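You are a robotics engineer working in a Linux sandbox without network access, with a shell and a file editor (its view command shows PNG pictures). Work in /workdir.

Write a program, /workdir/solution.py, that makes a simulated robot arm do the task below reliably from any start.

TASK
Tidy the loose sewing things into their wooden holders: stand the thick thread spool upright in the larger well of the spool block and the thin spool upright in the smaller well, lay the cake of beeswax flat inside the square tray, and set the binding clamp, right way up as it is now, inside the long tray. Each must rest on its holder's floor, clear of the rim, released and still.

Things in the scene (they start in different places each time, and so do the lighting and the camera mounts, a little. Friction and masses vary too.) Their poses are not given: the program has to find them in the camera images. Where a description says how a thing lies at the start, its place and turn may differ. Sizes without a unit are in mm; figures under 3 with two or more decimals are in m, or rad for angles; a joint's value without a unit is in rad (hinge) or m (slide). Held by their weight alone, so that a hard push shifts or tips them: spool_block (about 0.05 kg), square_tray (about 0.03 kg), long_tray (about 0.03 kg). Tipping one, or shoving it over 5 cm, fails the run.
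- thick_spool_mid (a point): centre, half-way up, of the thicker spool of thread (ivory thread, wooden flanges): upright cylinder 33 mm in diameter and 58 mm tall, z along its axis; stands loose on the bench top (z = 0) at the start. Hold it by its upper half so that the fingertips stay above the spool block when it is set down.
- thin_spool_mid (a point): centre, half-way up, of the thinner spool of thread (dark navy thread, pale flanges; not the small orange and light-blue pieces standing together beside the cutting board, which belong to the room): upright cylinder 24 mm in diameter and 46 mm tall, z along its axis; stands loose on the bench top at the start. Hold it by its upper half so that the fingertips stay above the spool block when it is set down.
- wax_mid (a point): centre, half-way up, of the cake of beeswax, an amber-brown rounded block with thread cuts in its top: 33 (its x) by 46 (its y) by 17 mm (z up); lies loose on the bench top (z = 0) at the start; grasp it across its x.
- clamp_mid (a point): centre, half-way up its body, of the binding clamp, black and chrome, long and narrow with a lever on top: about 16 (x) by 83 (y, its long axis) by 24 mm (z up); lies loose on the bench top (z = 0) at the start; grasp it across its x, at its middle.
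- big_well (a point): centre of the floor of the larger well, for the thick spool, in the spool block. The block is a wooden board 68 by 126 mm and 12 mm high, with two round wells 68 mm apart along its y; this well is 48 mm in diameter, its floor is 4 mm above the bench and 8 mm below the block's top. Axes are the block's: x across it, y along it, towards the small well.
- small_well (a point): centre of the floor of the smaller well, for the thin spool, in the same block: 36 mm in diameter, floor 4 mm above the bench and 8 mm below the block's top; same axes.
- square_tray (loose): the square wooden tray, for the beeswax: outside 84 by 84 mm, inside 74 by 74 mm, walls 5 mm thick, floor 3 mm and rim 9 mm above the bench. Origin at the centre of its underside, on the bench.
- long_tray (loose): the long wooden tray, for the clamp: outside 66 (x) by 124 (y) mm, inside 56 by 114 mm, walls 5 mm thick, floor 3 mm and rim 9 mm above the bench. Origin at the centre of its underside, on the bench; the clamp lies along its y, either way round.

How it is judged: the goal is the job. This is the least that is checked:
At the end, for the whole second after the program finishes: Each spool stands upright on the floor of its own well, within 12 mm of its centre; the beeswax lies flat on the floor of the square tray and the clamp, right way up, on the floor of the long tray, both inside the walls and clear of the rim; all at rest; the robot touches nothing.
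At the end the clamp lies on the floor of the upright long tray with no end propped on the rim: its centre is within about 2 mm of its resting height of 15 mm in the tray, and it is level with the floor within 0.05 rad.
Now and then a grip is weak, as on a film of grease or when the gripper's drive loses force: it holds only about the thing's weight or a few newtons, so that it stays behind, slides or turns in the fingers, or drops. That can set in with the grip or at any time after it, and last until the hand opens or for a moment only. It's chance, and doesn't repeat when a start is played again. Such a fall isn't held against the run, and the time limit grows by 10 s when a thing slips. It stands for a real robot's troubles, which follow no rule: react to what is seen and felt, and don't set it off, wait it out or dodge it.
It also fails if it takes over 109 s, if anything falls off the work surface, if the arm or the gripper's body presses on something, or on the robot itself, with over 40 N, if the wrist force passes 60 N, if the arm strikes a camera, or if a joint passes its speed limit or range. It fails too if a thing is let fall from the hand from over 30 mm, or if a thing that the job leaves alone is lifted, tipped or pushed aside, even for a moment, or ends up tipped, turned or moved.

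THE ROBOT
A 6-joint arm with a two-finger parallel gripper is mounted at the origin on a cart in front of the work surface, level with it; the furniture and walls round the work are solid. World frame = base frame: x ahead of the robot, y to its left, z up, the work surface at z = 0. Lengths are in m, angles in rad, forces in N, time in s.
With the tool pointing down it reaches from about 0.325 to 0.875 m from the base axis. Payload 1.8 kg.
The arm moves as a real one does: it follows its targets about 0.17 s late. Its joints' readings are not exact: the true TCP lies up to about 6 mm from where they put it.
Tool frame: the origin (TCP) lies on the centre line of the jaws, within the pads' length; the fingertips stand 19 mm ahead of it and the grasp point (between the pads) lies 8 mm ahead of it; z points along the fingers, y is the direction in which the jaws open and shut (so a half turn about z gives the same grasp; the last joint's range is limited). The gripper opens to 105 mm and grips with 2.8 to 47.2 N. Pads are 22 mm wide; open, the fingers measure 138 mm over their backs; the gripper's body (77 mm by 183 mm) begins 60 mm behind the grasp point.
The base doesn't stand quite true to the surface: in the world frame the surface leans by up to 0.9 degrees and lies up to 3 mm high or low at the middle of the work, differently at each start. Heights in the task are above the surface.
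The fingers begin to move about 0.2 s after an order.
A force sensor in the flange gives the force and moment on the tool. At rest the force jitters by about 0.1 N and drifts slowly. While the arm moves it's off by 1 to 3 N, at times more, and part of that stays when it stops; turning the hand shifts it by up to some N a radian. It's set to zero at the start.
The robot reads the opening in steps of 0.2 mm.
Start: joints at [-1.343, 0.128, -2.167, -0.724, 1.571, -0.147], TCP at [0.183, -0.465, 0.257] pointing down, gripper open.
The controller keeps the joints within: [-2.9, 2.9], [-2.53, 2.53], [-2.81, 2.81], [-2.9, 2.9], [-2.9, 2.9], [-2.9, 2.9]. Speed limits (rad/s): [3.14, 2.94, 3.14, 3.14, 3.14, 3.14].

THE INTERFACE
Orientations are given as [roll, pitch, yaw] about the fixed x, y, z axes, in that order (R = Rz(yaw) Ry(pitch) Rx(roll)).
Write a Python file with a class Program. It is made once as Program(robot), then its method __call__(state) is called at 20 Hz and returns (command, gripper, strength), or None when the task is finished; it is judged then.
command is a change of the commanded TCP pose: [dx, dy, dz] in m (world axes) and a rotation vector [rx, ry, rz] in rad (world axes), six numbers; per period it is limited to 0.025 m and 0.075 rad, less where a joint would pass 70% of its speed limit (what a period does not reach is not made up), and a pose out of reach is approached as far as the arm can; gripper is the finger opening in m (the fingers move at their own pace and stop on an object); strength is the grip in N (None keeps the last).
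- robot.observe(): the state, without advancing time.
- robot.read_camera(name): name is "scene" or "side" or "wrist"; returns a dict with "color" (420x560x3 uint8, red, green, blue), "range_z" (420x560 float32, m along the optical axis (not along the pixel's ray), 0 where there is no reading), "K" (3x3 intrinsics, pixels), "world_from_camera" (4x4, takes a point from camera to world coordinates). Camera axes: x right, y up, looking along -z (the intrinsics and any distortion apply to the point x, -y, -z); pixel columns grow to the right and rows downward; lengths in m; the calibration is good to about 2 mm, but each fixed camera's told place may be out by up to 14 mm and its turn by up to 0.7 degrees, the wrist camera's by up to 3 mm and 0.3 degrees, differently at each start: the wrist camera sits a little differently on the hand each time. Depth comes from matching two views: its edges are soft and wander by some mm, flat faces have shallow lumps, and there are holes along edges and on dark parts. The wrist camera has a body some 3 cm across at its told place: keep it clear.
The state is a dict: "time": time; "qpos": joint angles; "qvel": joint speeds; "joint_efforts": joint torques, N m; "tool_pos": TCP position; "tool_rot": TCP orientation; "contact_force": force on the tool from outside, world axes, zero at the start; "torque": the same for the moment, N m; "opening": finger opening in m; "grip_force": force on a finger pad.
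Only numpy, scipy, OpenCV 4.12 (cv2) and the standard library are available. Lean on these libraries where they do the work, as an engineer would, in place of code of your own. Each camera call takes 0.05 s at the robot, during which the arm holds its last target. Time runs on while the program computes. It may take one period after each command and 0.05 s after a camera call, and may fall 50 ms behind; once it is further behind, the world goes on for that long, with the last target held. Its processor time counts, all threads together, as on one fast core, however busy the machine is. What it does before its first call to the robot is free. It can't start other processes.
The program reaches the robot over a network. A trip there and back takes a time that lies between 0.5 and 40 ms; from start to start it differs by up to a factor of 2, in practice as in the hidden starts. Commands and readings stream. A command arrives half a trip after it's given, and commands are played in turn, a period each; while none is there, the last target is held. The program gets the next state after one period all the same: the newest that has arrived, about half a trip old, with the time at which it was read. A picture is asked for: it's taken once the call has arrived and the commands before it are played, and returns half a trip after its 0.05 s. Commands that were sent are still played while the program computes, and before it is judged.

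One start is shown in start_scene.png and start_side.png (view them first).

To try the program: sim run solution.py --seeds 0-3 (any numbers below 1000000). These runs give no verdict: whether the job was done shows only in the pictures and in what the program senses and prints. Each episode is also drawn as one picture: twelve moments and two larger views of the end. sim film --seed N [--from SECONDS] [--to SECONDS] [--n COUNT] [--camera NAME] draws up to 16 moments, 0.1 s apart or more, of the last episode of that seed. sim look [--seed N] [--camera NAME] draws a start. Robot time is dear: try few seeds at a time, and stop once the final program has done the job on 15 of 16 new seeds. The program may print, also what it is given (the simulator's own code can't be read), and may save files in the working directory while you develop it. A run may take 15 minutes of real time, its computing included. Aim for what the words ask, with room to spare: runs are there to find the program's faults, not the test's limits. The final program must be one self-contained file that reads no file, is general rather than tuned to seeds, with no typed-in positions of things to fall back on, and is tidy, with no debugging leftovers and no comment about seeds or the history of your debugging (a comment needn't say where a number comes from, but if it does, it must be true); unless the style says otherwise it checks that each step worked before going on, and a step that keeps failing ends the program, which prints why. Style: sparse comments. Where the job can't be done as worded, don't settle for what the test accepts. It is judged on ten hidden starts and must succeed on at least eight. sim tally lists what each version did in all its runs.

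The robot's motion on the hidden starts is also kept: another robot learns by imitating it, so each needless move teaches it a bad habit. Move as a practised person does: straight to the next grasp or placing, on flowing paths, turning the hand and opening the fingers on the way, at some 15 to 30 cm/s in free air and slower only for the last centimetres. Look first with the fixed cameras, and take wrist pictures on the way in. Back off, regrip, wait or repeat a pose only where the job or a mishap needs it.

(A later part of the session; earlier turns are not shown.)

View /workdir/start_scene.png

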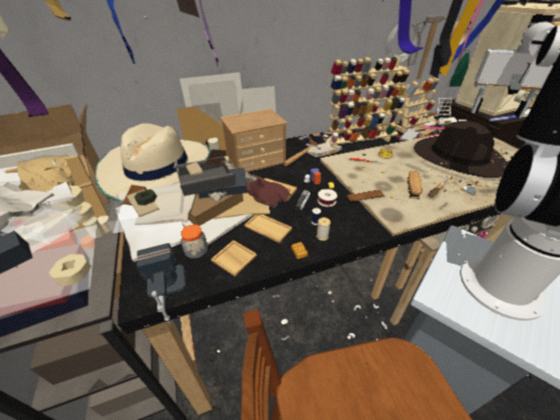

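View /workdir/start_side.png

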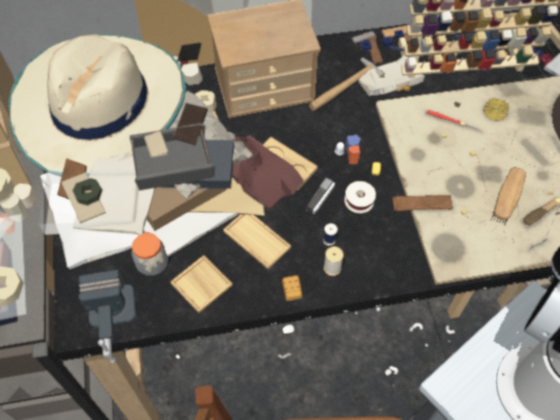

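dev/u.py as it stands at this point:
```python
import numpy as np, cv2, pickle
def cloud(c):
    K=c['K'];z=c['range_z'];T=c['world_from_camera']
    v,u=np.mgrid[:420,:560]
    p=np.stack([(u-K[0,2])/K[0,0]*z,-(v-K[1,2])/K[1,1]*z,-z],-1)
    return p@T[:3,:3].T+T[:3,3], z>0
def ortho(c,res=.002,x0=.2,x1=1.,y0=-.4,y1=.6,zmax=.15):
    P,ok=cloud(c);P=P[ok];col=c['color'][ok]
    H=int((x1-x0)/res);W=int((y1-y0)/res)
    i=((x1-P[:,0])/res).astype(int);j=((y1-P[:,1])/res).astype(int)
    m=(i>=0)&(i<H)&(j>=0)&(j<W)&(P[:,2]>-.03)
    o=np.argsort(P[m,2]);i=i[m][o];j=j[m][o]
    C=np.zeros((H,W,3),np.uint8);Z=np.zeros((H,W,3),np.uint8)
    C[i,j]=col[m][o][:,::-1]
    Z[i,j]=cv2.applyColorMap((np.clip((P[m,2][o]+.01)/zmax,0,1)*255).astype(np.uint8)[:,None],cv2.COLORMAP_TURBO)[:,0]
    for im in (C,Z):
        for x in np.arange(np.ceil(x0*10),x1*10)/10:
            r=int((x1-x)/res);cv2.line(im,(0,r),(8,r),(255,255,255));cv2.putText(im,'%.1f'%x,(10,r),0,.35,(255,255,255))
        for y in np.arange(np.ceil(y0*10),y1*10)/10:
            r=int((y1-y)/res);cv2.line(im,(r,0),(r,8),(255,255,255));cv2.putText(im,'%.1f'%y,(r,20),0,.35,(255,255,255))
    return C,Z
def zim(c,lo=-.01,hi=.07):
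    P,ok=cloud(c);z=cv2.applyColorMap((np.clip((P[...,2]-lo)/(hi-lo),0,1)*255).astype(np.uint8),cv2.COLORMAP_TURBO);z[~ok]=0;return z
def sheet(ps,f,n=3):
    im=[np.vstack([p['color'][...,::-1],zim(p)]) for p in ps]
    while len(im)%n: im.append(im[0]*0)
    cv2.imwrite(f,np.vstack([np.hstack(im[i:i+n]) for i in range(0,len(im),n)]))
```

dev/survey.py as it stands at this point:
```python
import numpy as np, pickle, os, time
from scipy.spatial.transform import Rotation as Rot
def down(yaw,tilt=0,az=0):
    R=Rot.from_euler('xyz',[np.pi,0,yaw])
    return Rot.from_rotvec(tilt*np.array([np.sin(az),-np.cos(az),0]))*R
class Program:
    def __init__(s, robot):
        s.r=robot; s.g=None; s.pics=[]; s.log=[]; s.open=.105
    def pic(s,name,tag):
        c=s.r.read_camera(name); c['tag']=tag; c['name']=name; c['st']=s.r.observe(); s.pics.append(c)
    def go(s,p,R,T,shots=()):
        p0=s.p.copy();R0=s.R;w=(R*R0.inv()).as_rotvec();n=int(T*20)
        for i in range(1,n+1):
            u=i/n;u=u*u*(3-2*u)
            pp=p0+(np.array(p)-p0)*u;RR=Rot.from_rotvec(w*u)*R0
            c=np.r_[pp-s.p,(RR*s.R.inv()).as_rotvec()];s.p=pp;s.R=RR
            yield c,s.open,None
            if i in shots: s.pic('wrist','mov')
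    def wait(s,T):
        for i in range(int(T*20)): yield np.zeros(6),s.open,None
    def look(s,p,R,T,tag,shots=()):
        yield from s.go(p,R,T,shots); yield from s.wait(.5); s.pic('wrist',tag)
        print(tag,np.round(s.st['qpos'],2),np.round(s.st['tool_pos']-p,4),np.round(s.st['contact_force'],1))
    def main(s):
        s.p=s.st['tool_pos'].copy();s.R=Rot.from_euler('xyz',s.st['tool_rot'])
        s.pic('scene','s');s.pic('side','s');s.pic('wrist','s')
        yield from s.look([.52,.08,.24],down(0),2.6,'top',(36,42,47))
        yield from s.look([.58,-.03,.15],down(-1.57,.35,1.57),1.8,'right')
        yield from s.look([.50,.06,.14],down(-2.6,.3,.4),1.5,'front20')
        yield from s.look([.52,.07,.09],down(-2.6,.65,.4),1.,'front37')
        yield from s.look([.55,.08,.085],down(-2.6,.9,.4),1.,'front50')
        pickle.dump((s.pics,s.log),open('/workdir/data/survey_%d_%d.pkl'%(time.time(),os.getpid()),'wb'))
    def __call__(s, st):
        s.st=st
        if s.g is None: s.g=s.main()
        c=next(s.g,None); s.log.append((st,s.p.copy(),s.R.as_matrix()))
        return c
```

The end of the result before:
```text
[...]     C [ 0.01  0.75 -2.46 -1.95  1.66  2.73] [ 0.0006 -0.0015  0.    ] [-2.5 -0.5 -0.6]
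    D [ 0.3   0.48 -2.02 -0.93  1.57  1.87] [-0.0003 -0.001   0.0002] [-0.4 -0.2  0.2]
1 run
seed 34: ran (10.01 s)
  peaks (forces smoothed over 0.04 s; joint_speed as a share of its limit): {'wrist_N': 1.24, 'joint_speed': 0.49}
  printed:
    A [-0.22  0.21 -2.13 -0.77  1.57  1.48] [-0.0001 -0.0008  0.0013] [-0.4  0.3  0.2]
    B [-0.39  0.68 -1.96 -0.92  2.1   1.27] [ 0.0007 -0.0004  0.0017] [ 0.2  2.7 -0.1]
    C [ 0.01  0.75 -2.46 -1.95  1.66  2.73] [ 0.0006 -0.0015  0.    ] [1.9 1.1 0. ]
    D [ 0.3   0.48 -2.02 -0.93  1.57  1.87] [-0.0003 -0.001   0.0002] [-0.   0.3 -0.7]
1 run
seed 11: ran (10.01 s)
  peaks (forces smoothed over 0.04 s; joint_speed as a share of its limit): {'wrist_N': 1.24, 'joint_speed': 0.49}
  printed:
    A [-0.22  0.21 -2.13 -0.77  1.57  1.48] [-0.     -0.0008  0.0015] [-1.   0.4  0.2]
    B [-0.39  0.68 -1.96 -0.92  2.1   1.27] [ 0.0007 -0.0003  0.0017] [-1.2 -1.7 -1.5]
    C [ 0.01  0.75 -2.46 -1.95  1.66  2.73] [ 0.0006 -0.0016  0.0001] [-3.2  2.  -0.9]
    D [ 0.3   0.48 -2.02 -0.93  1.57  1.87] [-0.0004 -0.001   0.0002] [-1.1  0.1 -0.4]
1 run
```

```bash
cd /workdir; mv data/probe_*.pkl data/pr13.pkl; cd dev; python3 -c "
from u import *
np.set_printoptions(precision=4,suppress=True,linewidth=150)
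p,l=pickle.load(open('../data/pr13.pkl','rb'))
for st,pp,R in l:
  if np.linalg.norm(st['contact_force'])>3.5: print(round(st['time'],2),st['tool_pos'],pp[2].round(4),st['contact_force'].round(1),st['torque'].round(2))
o=[]
for s in (3,8,24,28,34,11):
  p,l=pickle.load(open('../data/sv%d.pkl'%s,'rb'))
  q=[x for x in p if x['tag'] in 'ABCD']
  o.append(np.hstack([x['color'][...,::-1] for x in q]))
cv2.imwrite('/tmp/a.png',np.vstack(o[:3]));cv2.imwrite('/tmp/b.png',np.vstack(o[3:]))
"
```

View /tmp/a.png

View /tmp/b.png

View /workdir/pics/film_3_13.png

```text
6.12 [0.6285 0.1094 0.0423] 0.0372 [-0.7  0.8  3.6] [-0.01 -0.2  -0.05]
6.17 [0.6295 0.1095 0.042 ] 0.0394 [-0.8  0.9  5.6] [ 0.02 -0.29 -0.07]
6.29 [0.6314 0.1095 0.0413] 0.0457 [-2.9 -0.6 11. ] [ 0.01 -0.59 -0.15]
6.34 [0.6318 0.1095 0.0412] 0.0552 [-1.5 -0.4 11.8] [ 0.01 -0.76 -0.15]
6.39 [0.6319 0.1095 0.0412] 0.0675 [ 1.6 -0.3  9. ] [ 0.01 -0.84 -0.19]
6.44 [0.6316 0.1096 0.0414] 0.0817 [1.9 0.3 3.2] [ 0.01 -0.38 -0.07]
8.59 [0.7034 0.1198 0.1316] 0.12 [-22.7  -1.3  31.4] [-0.24  4.    0.16]
8.64 [0.7046 0.1199 0.1304] 0.12 [-34.5  -1.8  43.9] [-0.2   6.17  0.27]
8.69 [0.7037 0.1191 0.127 ] 0.12 [-1.6 -4.4 -4. ] [-1.19  0.47 -0.09]
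8.74 [0.7028 0.1184 0.1244] 0.12 [-6.1 -9.5  9.9] [-1.87  1.12 -0.12]
8.79 [0.7029 0.1182 0.1234] 0.12 [ -7.8 -10.5  10.7] [-2.11  1.39 -0.13]
8.84 [0.7029 0.1181 0.1232] 0.12 [ -7.3 -10.5   9.8] [-2.18  1.4  -0.12]
8.89 [0.7029 0.1181 0.1232] 0.12 [ -8.  -10.9   9.1] [-2.17  1.41 -0.13]
8.94 [0.703  0.1181 0.1233] 0.1188 [ -7.7 -10.8   9.1] [-2.19  1.46 -0.13]
8.99 [0.703  0.1181 0.1233] 0.1176 [ -7.9 -10.9   8.9] [-2.19  1.47 -0.13]
9.04 [0.703  0.1181 0.1233] 0.1164 [ -8.4 -10.7   8.9] [-2.17  1.59 -0.13]
9.09 [0.7031 0.1181 0.1232] 0.1152 [ -8.8 -10.9   9. ] [-2.24  1.65 -0.13]
9.14 [0.7034 0.1181 0.123 ] 0.114 [ -7.  -11.6   9.8] [-2.28  1.33 -0.14]
9.19 [0.7038 0.1181 0.1226] 0.1128 [ -7.8 -11.5  12.4] [-2.38  1.37 -0.14]
9.24 [0.7043 0.1181 0.1221] 0.1139 [ -5.  -11.7  12.3] [-2.34  0.86 -0.16]
9.29 [0.7048 0.118  0.1216] 0.1171 [ -3.3 -12.   12.7] [-2.38  0.52 -0.19]
9.34 [0.7051 0.118  0.121 ] 0.1219 [ -3.4 -12.5  14.8] [-2.44  0.51 -0.19]
9.39 [0.7052 0.118  0.1206] 0.1281 [ -0.9 -12.7  13.5] [-2.46  0.04 -0.2 ]
9.44 [0.7052 0.118  0.1206] 0.1353 [ -0.8 -12.3  12.6] [-2.45  0.05 -0.2 ]
9.49 [0.7051 0.118  0.1207] 0.1432 [  3.  -11.7   8.8] [-2.39 -0.6  -0.24]
9.54 [0.7041 0.118  0.1212] 0.1514 [ 11.4 -10.6  -1.7] [-2.12 -1.98 -0.28]
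9.59 [0.7018 0.1179 0.1221] 0.1596 [ 5.8 -6.8 -7. ] [-1.64 -0.84 -0.2 ]
13.24 [0.6906 0.1894 0.1644] 0.1593 [-4.4 -0.4  8.1] [-0.11  0.93  0.  ]
13.29 [0.6909 0.1896 0.1641] 0.1605 [-9.6 -3.6 14.2] [-0.76  1.74 -0.01]
13.34 [0.6911 0.1898 0.1638] 0.1625 [-14.   -5.2  19.4] [-1.1   2.53  0.01]
13.39 [0.6912 0.1898 0.1638] 0.165 [-14.   -5.5  19. ] [-1.08  2.56 -0.  ]
13.44 [0.6913 0.1898 0.1638] 0.1679 [-13.9  -5.5  19. ] [-1.05  2.54  0.01]
13.49 [0.6913 0.1898 0.1638] 0.1711 [-13.9  -5.4  19.2] [-1.07  2.55  0.02]
13.54 [0.6913 0.1898 0.1638] 0.1744 [-13.9  -5.5  19.2] [-1.05  2.54  0.02]
13.59 [0.6912 0.1898 0.1638] 0.1777 [-8.6 -3.9 15.6] [-0.85  1.54 -0.03]
13.64 [0.6906 0.1897 0.1642] 0.1809 [ 3.3 -1.5  6.4] [-0.43 -0.56 -0.06]
13.69 [0.6895 0.1896 0.1647] 0.1838 [3.3 1.6 2.6] [ 0.04 -0.48 -0.05]
17.54 [0.7202 0.2795 0.1666] 0.162 [-2.8 -0.2  7.1] [-0.17  0.78  0.01]
17.59 [0.7205 0.2796 0.1664] 0.1632 [-13.1  -3.2  16.3] [-0.77  2.93  0.13]
17.64 [0.7207 0.2797 0.1663] 0.165 [-15.6  -6.3  18.5] [-1.34  3.36  0.17]
17.69 [0.7206 0.2798 0.1662] 0.1672 [-15.6  -7.9  18.8] [-1.68  3.28  0.17]
17.74 [0.7206 0.2798 0.1662] 0.1699 [-15.   -8.1  18.5] [-1.61  3.3   0.18]
17.79 [0.7206 0.2798 0.1662] 0.1728 [-15.4  -8.   18.7] [-1.6   3.31  0.17]
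17.84 [0.7207 0.2798 0.1662] 0.1758 [-15.5  -8.   18.4] [-1.61  3.28  0.18]
17.89 [0.7206 0.2798 0.1662] 0.1788 [-15.2  -7.8  18.7] [-1.61  3.29  0.18]
17.94 [0.7204 0.2797 0.1663] 0.1817 [-3.7 -4.2 12.1] [-0.95  1.    0.06]
17.99 [0.7198 0.2796 0.1667] 0.1844 [3.7 0.7 3.1] [-0.04 -0.5  -0.02]
```

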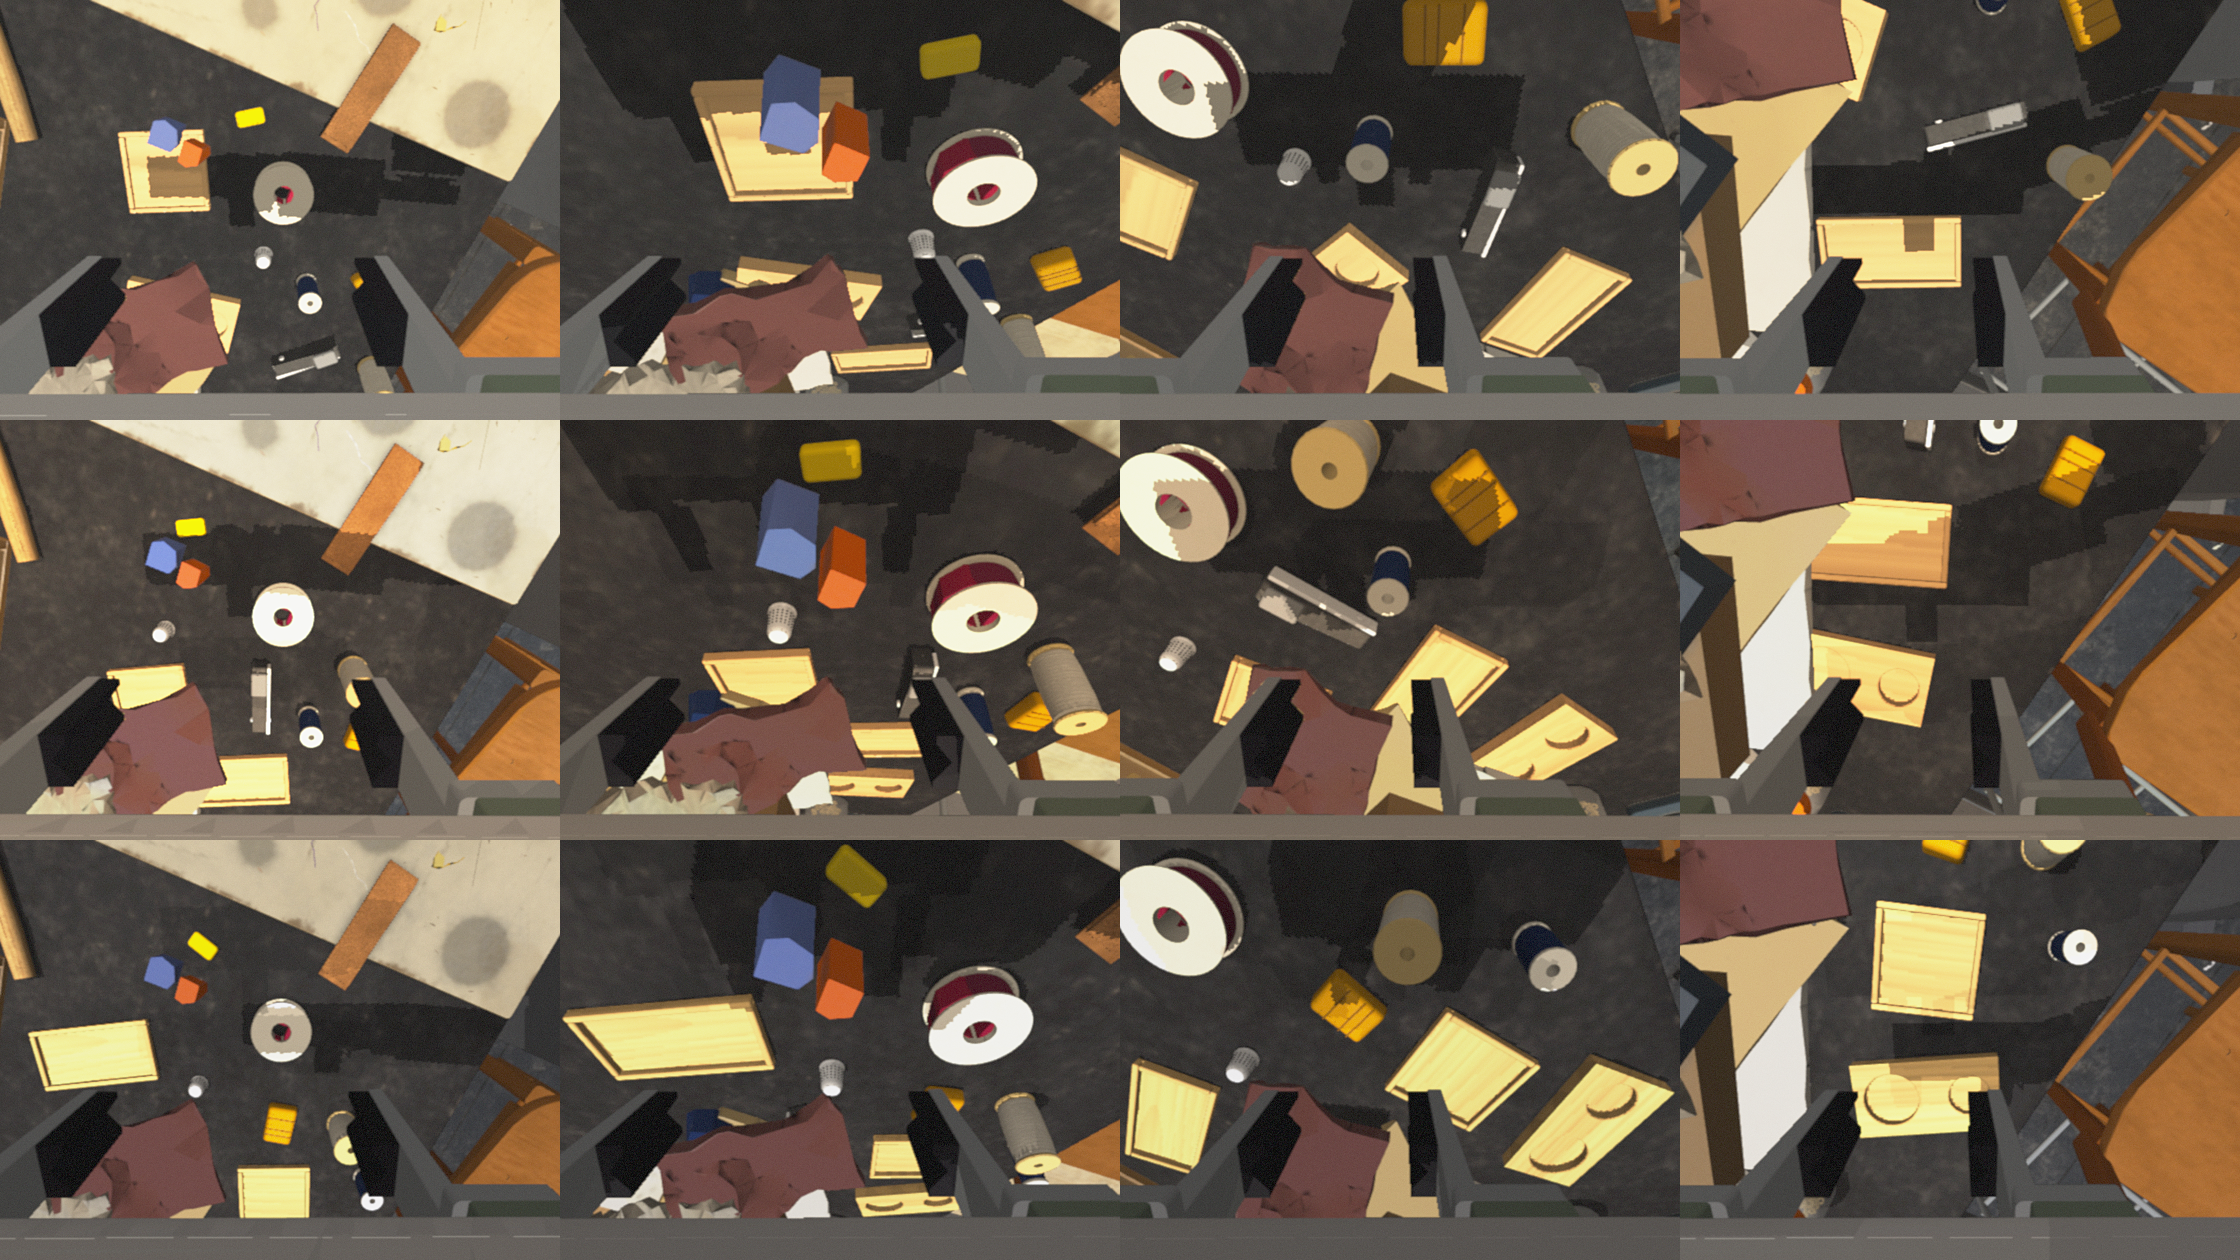

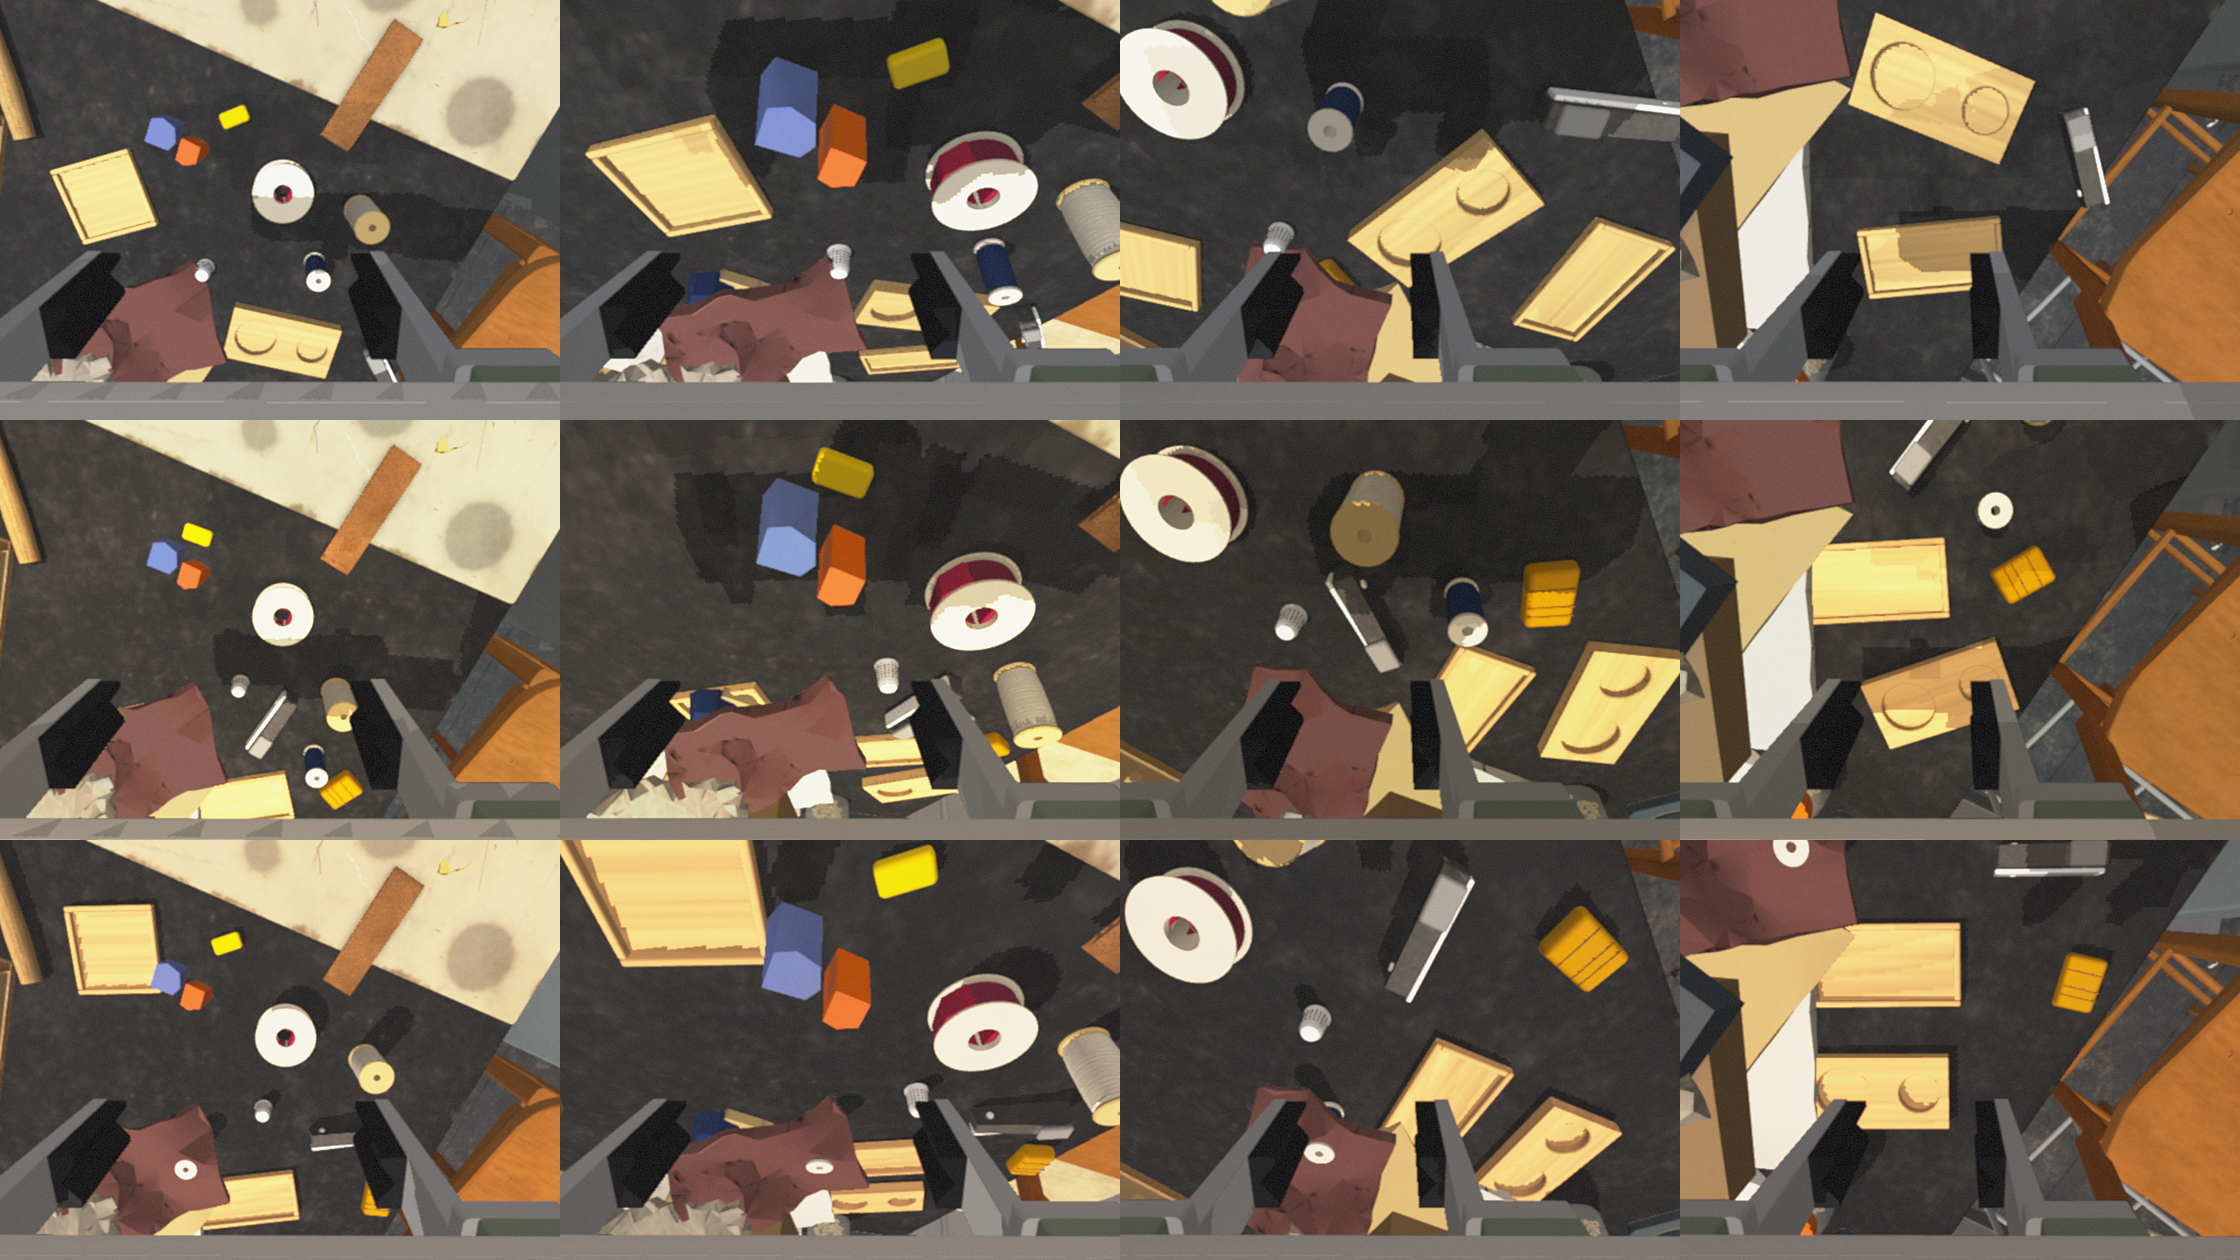

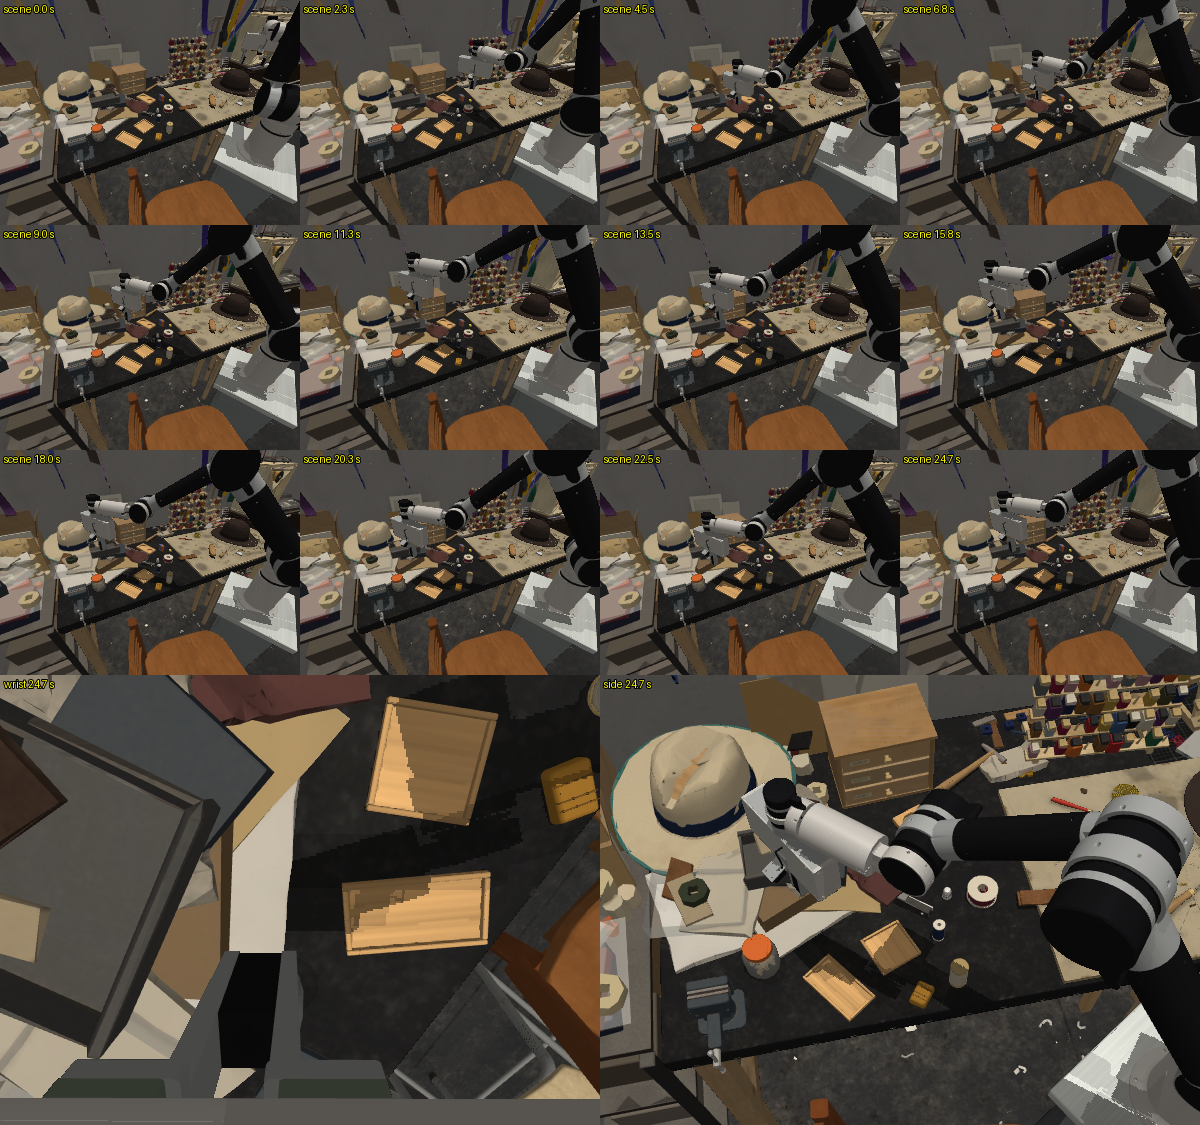

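```bash
cd /workdir; python3 - <<'E'
s=open('dev/survey.py').read()
a=s.index("        yield from s.look([.52,.08,.24]");b=s.index("        pickle.dump")
open('dev/survey3.py','w').write(s[:a]+'''        yield from s.look([.66,.0,.26],down(-1.57),2.6,'A')
        yield from s.look([.66,.2,.26],down(-1.57),1.,'B')
        yield from s.look([.52,.2,.12],down(2.4-6.283+1.4,.3,.0),1.4,'C')
        yield from s.look([.52,.1,.10],down(-1.57,.6,.0),1.4,'D')
        yield from s.look([.54,.2,.10],down(1.,.5,-.5),3.4,'E')
        yield from s.look([.54,.2,.09],down(2.3,.6,-.84),1.6,'F')
'''.replace("        yield from s.look([.52,.1,.10],down(-1.57,.6,.0),1.4,'D')\n","        yield from s.look([.5,.2,.2],down(0),2.4,'D')\n").replace("down(1.,.5,-.5),3.4","down(1.8,.3,-1.0),1.8").replace("[.54,.2,.10]","[.52,.2,.13]").replace("[.54,.2,.09],down(2.3,.6,-.84)","[.54,.19,.10],down(2.2,.55,-.94)")+s[b:])
E
sim run dev/survey3.py --seeds 24| grep -v picture; mv data/survey_*.pkl data/sw24.pkl; cd dev; cat >> u.py <<'E'
def fuse(ps,res=.001,x0=.4,x1=.9,y0=-.15,y1=.45,zmax=.2):
    H=int((x1-x0)/res);W=int((y1-y0)/res);A=[];B=[]
    for c in ps:
        P,ok=cloud(c);ok&=c['range_z']>.19 if c['tag'] in 'AB' else c['range_z']>.19;A.append(P[ok]);B.append(c['color'][ok])
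    P=np.vstack(A);col=np.vstack(B)
    i=((x1-P[:,0])/res).astype(int);j=((y1-P[:,1])/res).astype(int)
    m=(i>=0)&(i<H)&(j>=0)&(j<W)&(P[:,2]>-.03)
    o=np.argsort(P[m,2]);i=i[m][o];j=j[m][o]
    C=np.zeros((H,W,3),np.uint8);Z=np.full((H,W),-1.);C[i,j]=col[m][o][:,::-1];Z[i,j]=P[m,2][o]
    return C,Z
E
python3 -c "
from u import *
import matplotlib;matplotlib.use('Agg');import matplotlib.pyplot as plt
p,l=pickle.load(open('../data/sw24.pkl','rb'))
sheet(p[3:],'/tmp/b.png')
C,Z=fuse(p[3:5]+[p[6]],res=.0015)
f,a=plt.subplots(1,2,figsize=(20,9));e=[.45,-.15,.4,.9]
a[0].imshow(C[...,::-1],extent=e);m=a[1].imshow(np.where(Z<-.5,np.nan,Z),extent=e,cmap=plt.get_cmap('turbo',20),vmin=0,vmax=.2);plt.colorbar(m,fraction=.03);plt.tight_layout();plt.savefig('/tmp/a.png',dpi=95)
"
```

View /tmp/a.png

View /tmp/b.png

```text
seed 24: ran (15.67 s)
  peaks (forces smoothed over 0.04 s; joint_speed as a share of its limit): {'wrist_N': 0.99, 'joint_speed': 0.48}
  printed:
    A [-0.11  0.47 -1.65 -0.56  1.57  1.46] [ 0.     -0.0008  0.0016] [-0.2  1.3 -0.2]
    B [ 0.19  0.54 -1.54 -0.51  1.57  1.76] [ 0.0002 -0.001   0.0011] [-0.1  0.8 -0.3]
    C [ 0.26  0.73 -2.28 -1.73  1.49  2.73] [ 0.0009 -0.0004  0.0019] [ 1.7  1.8 -0.4]
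    D [ 0.24  0.34 -2.14 -0.9   1.57  0.26] [-0.0003 -0.0006  0.0001] [ 0.5 -2.7 -0.4]
    E [ 0.34  0.59 -2.16 -1.26  1.28 -1.46] [ 0.0008 -0.0003  0.0019] [ 4.4 -0.6  0.6]
    F [ 0.38  0.79 -2.15 -1.51  1.04 -1.84] [ 0.0002 -0.0005  0.0012] [4.1 0.9 0.6]
1 run
Traceback (most recent call last):
  File "<string>", line 3, in <module>
    import matplotlib;matplotlib.use('Agg');import matplotlib.pyplot as plt
    ^^^^^^^^^^^^^^^^^
ModuleNotFoundError: No module named 'matplotlib'
```

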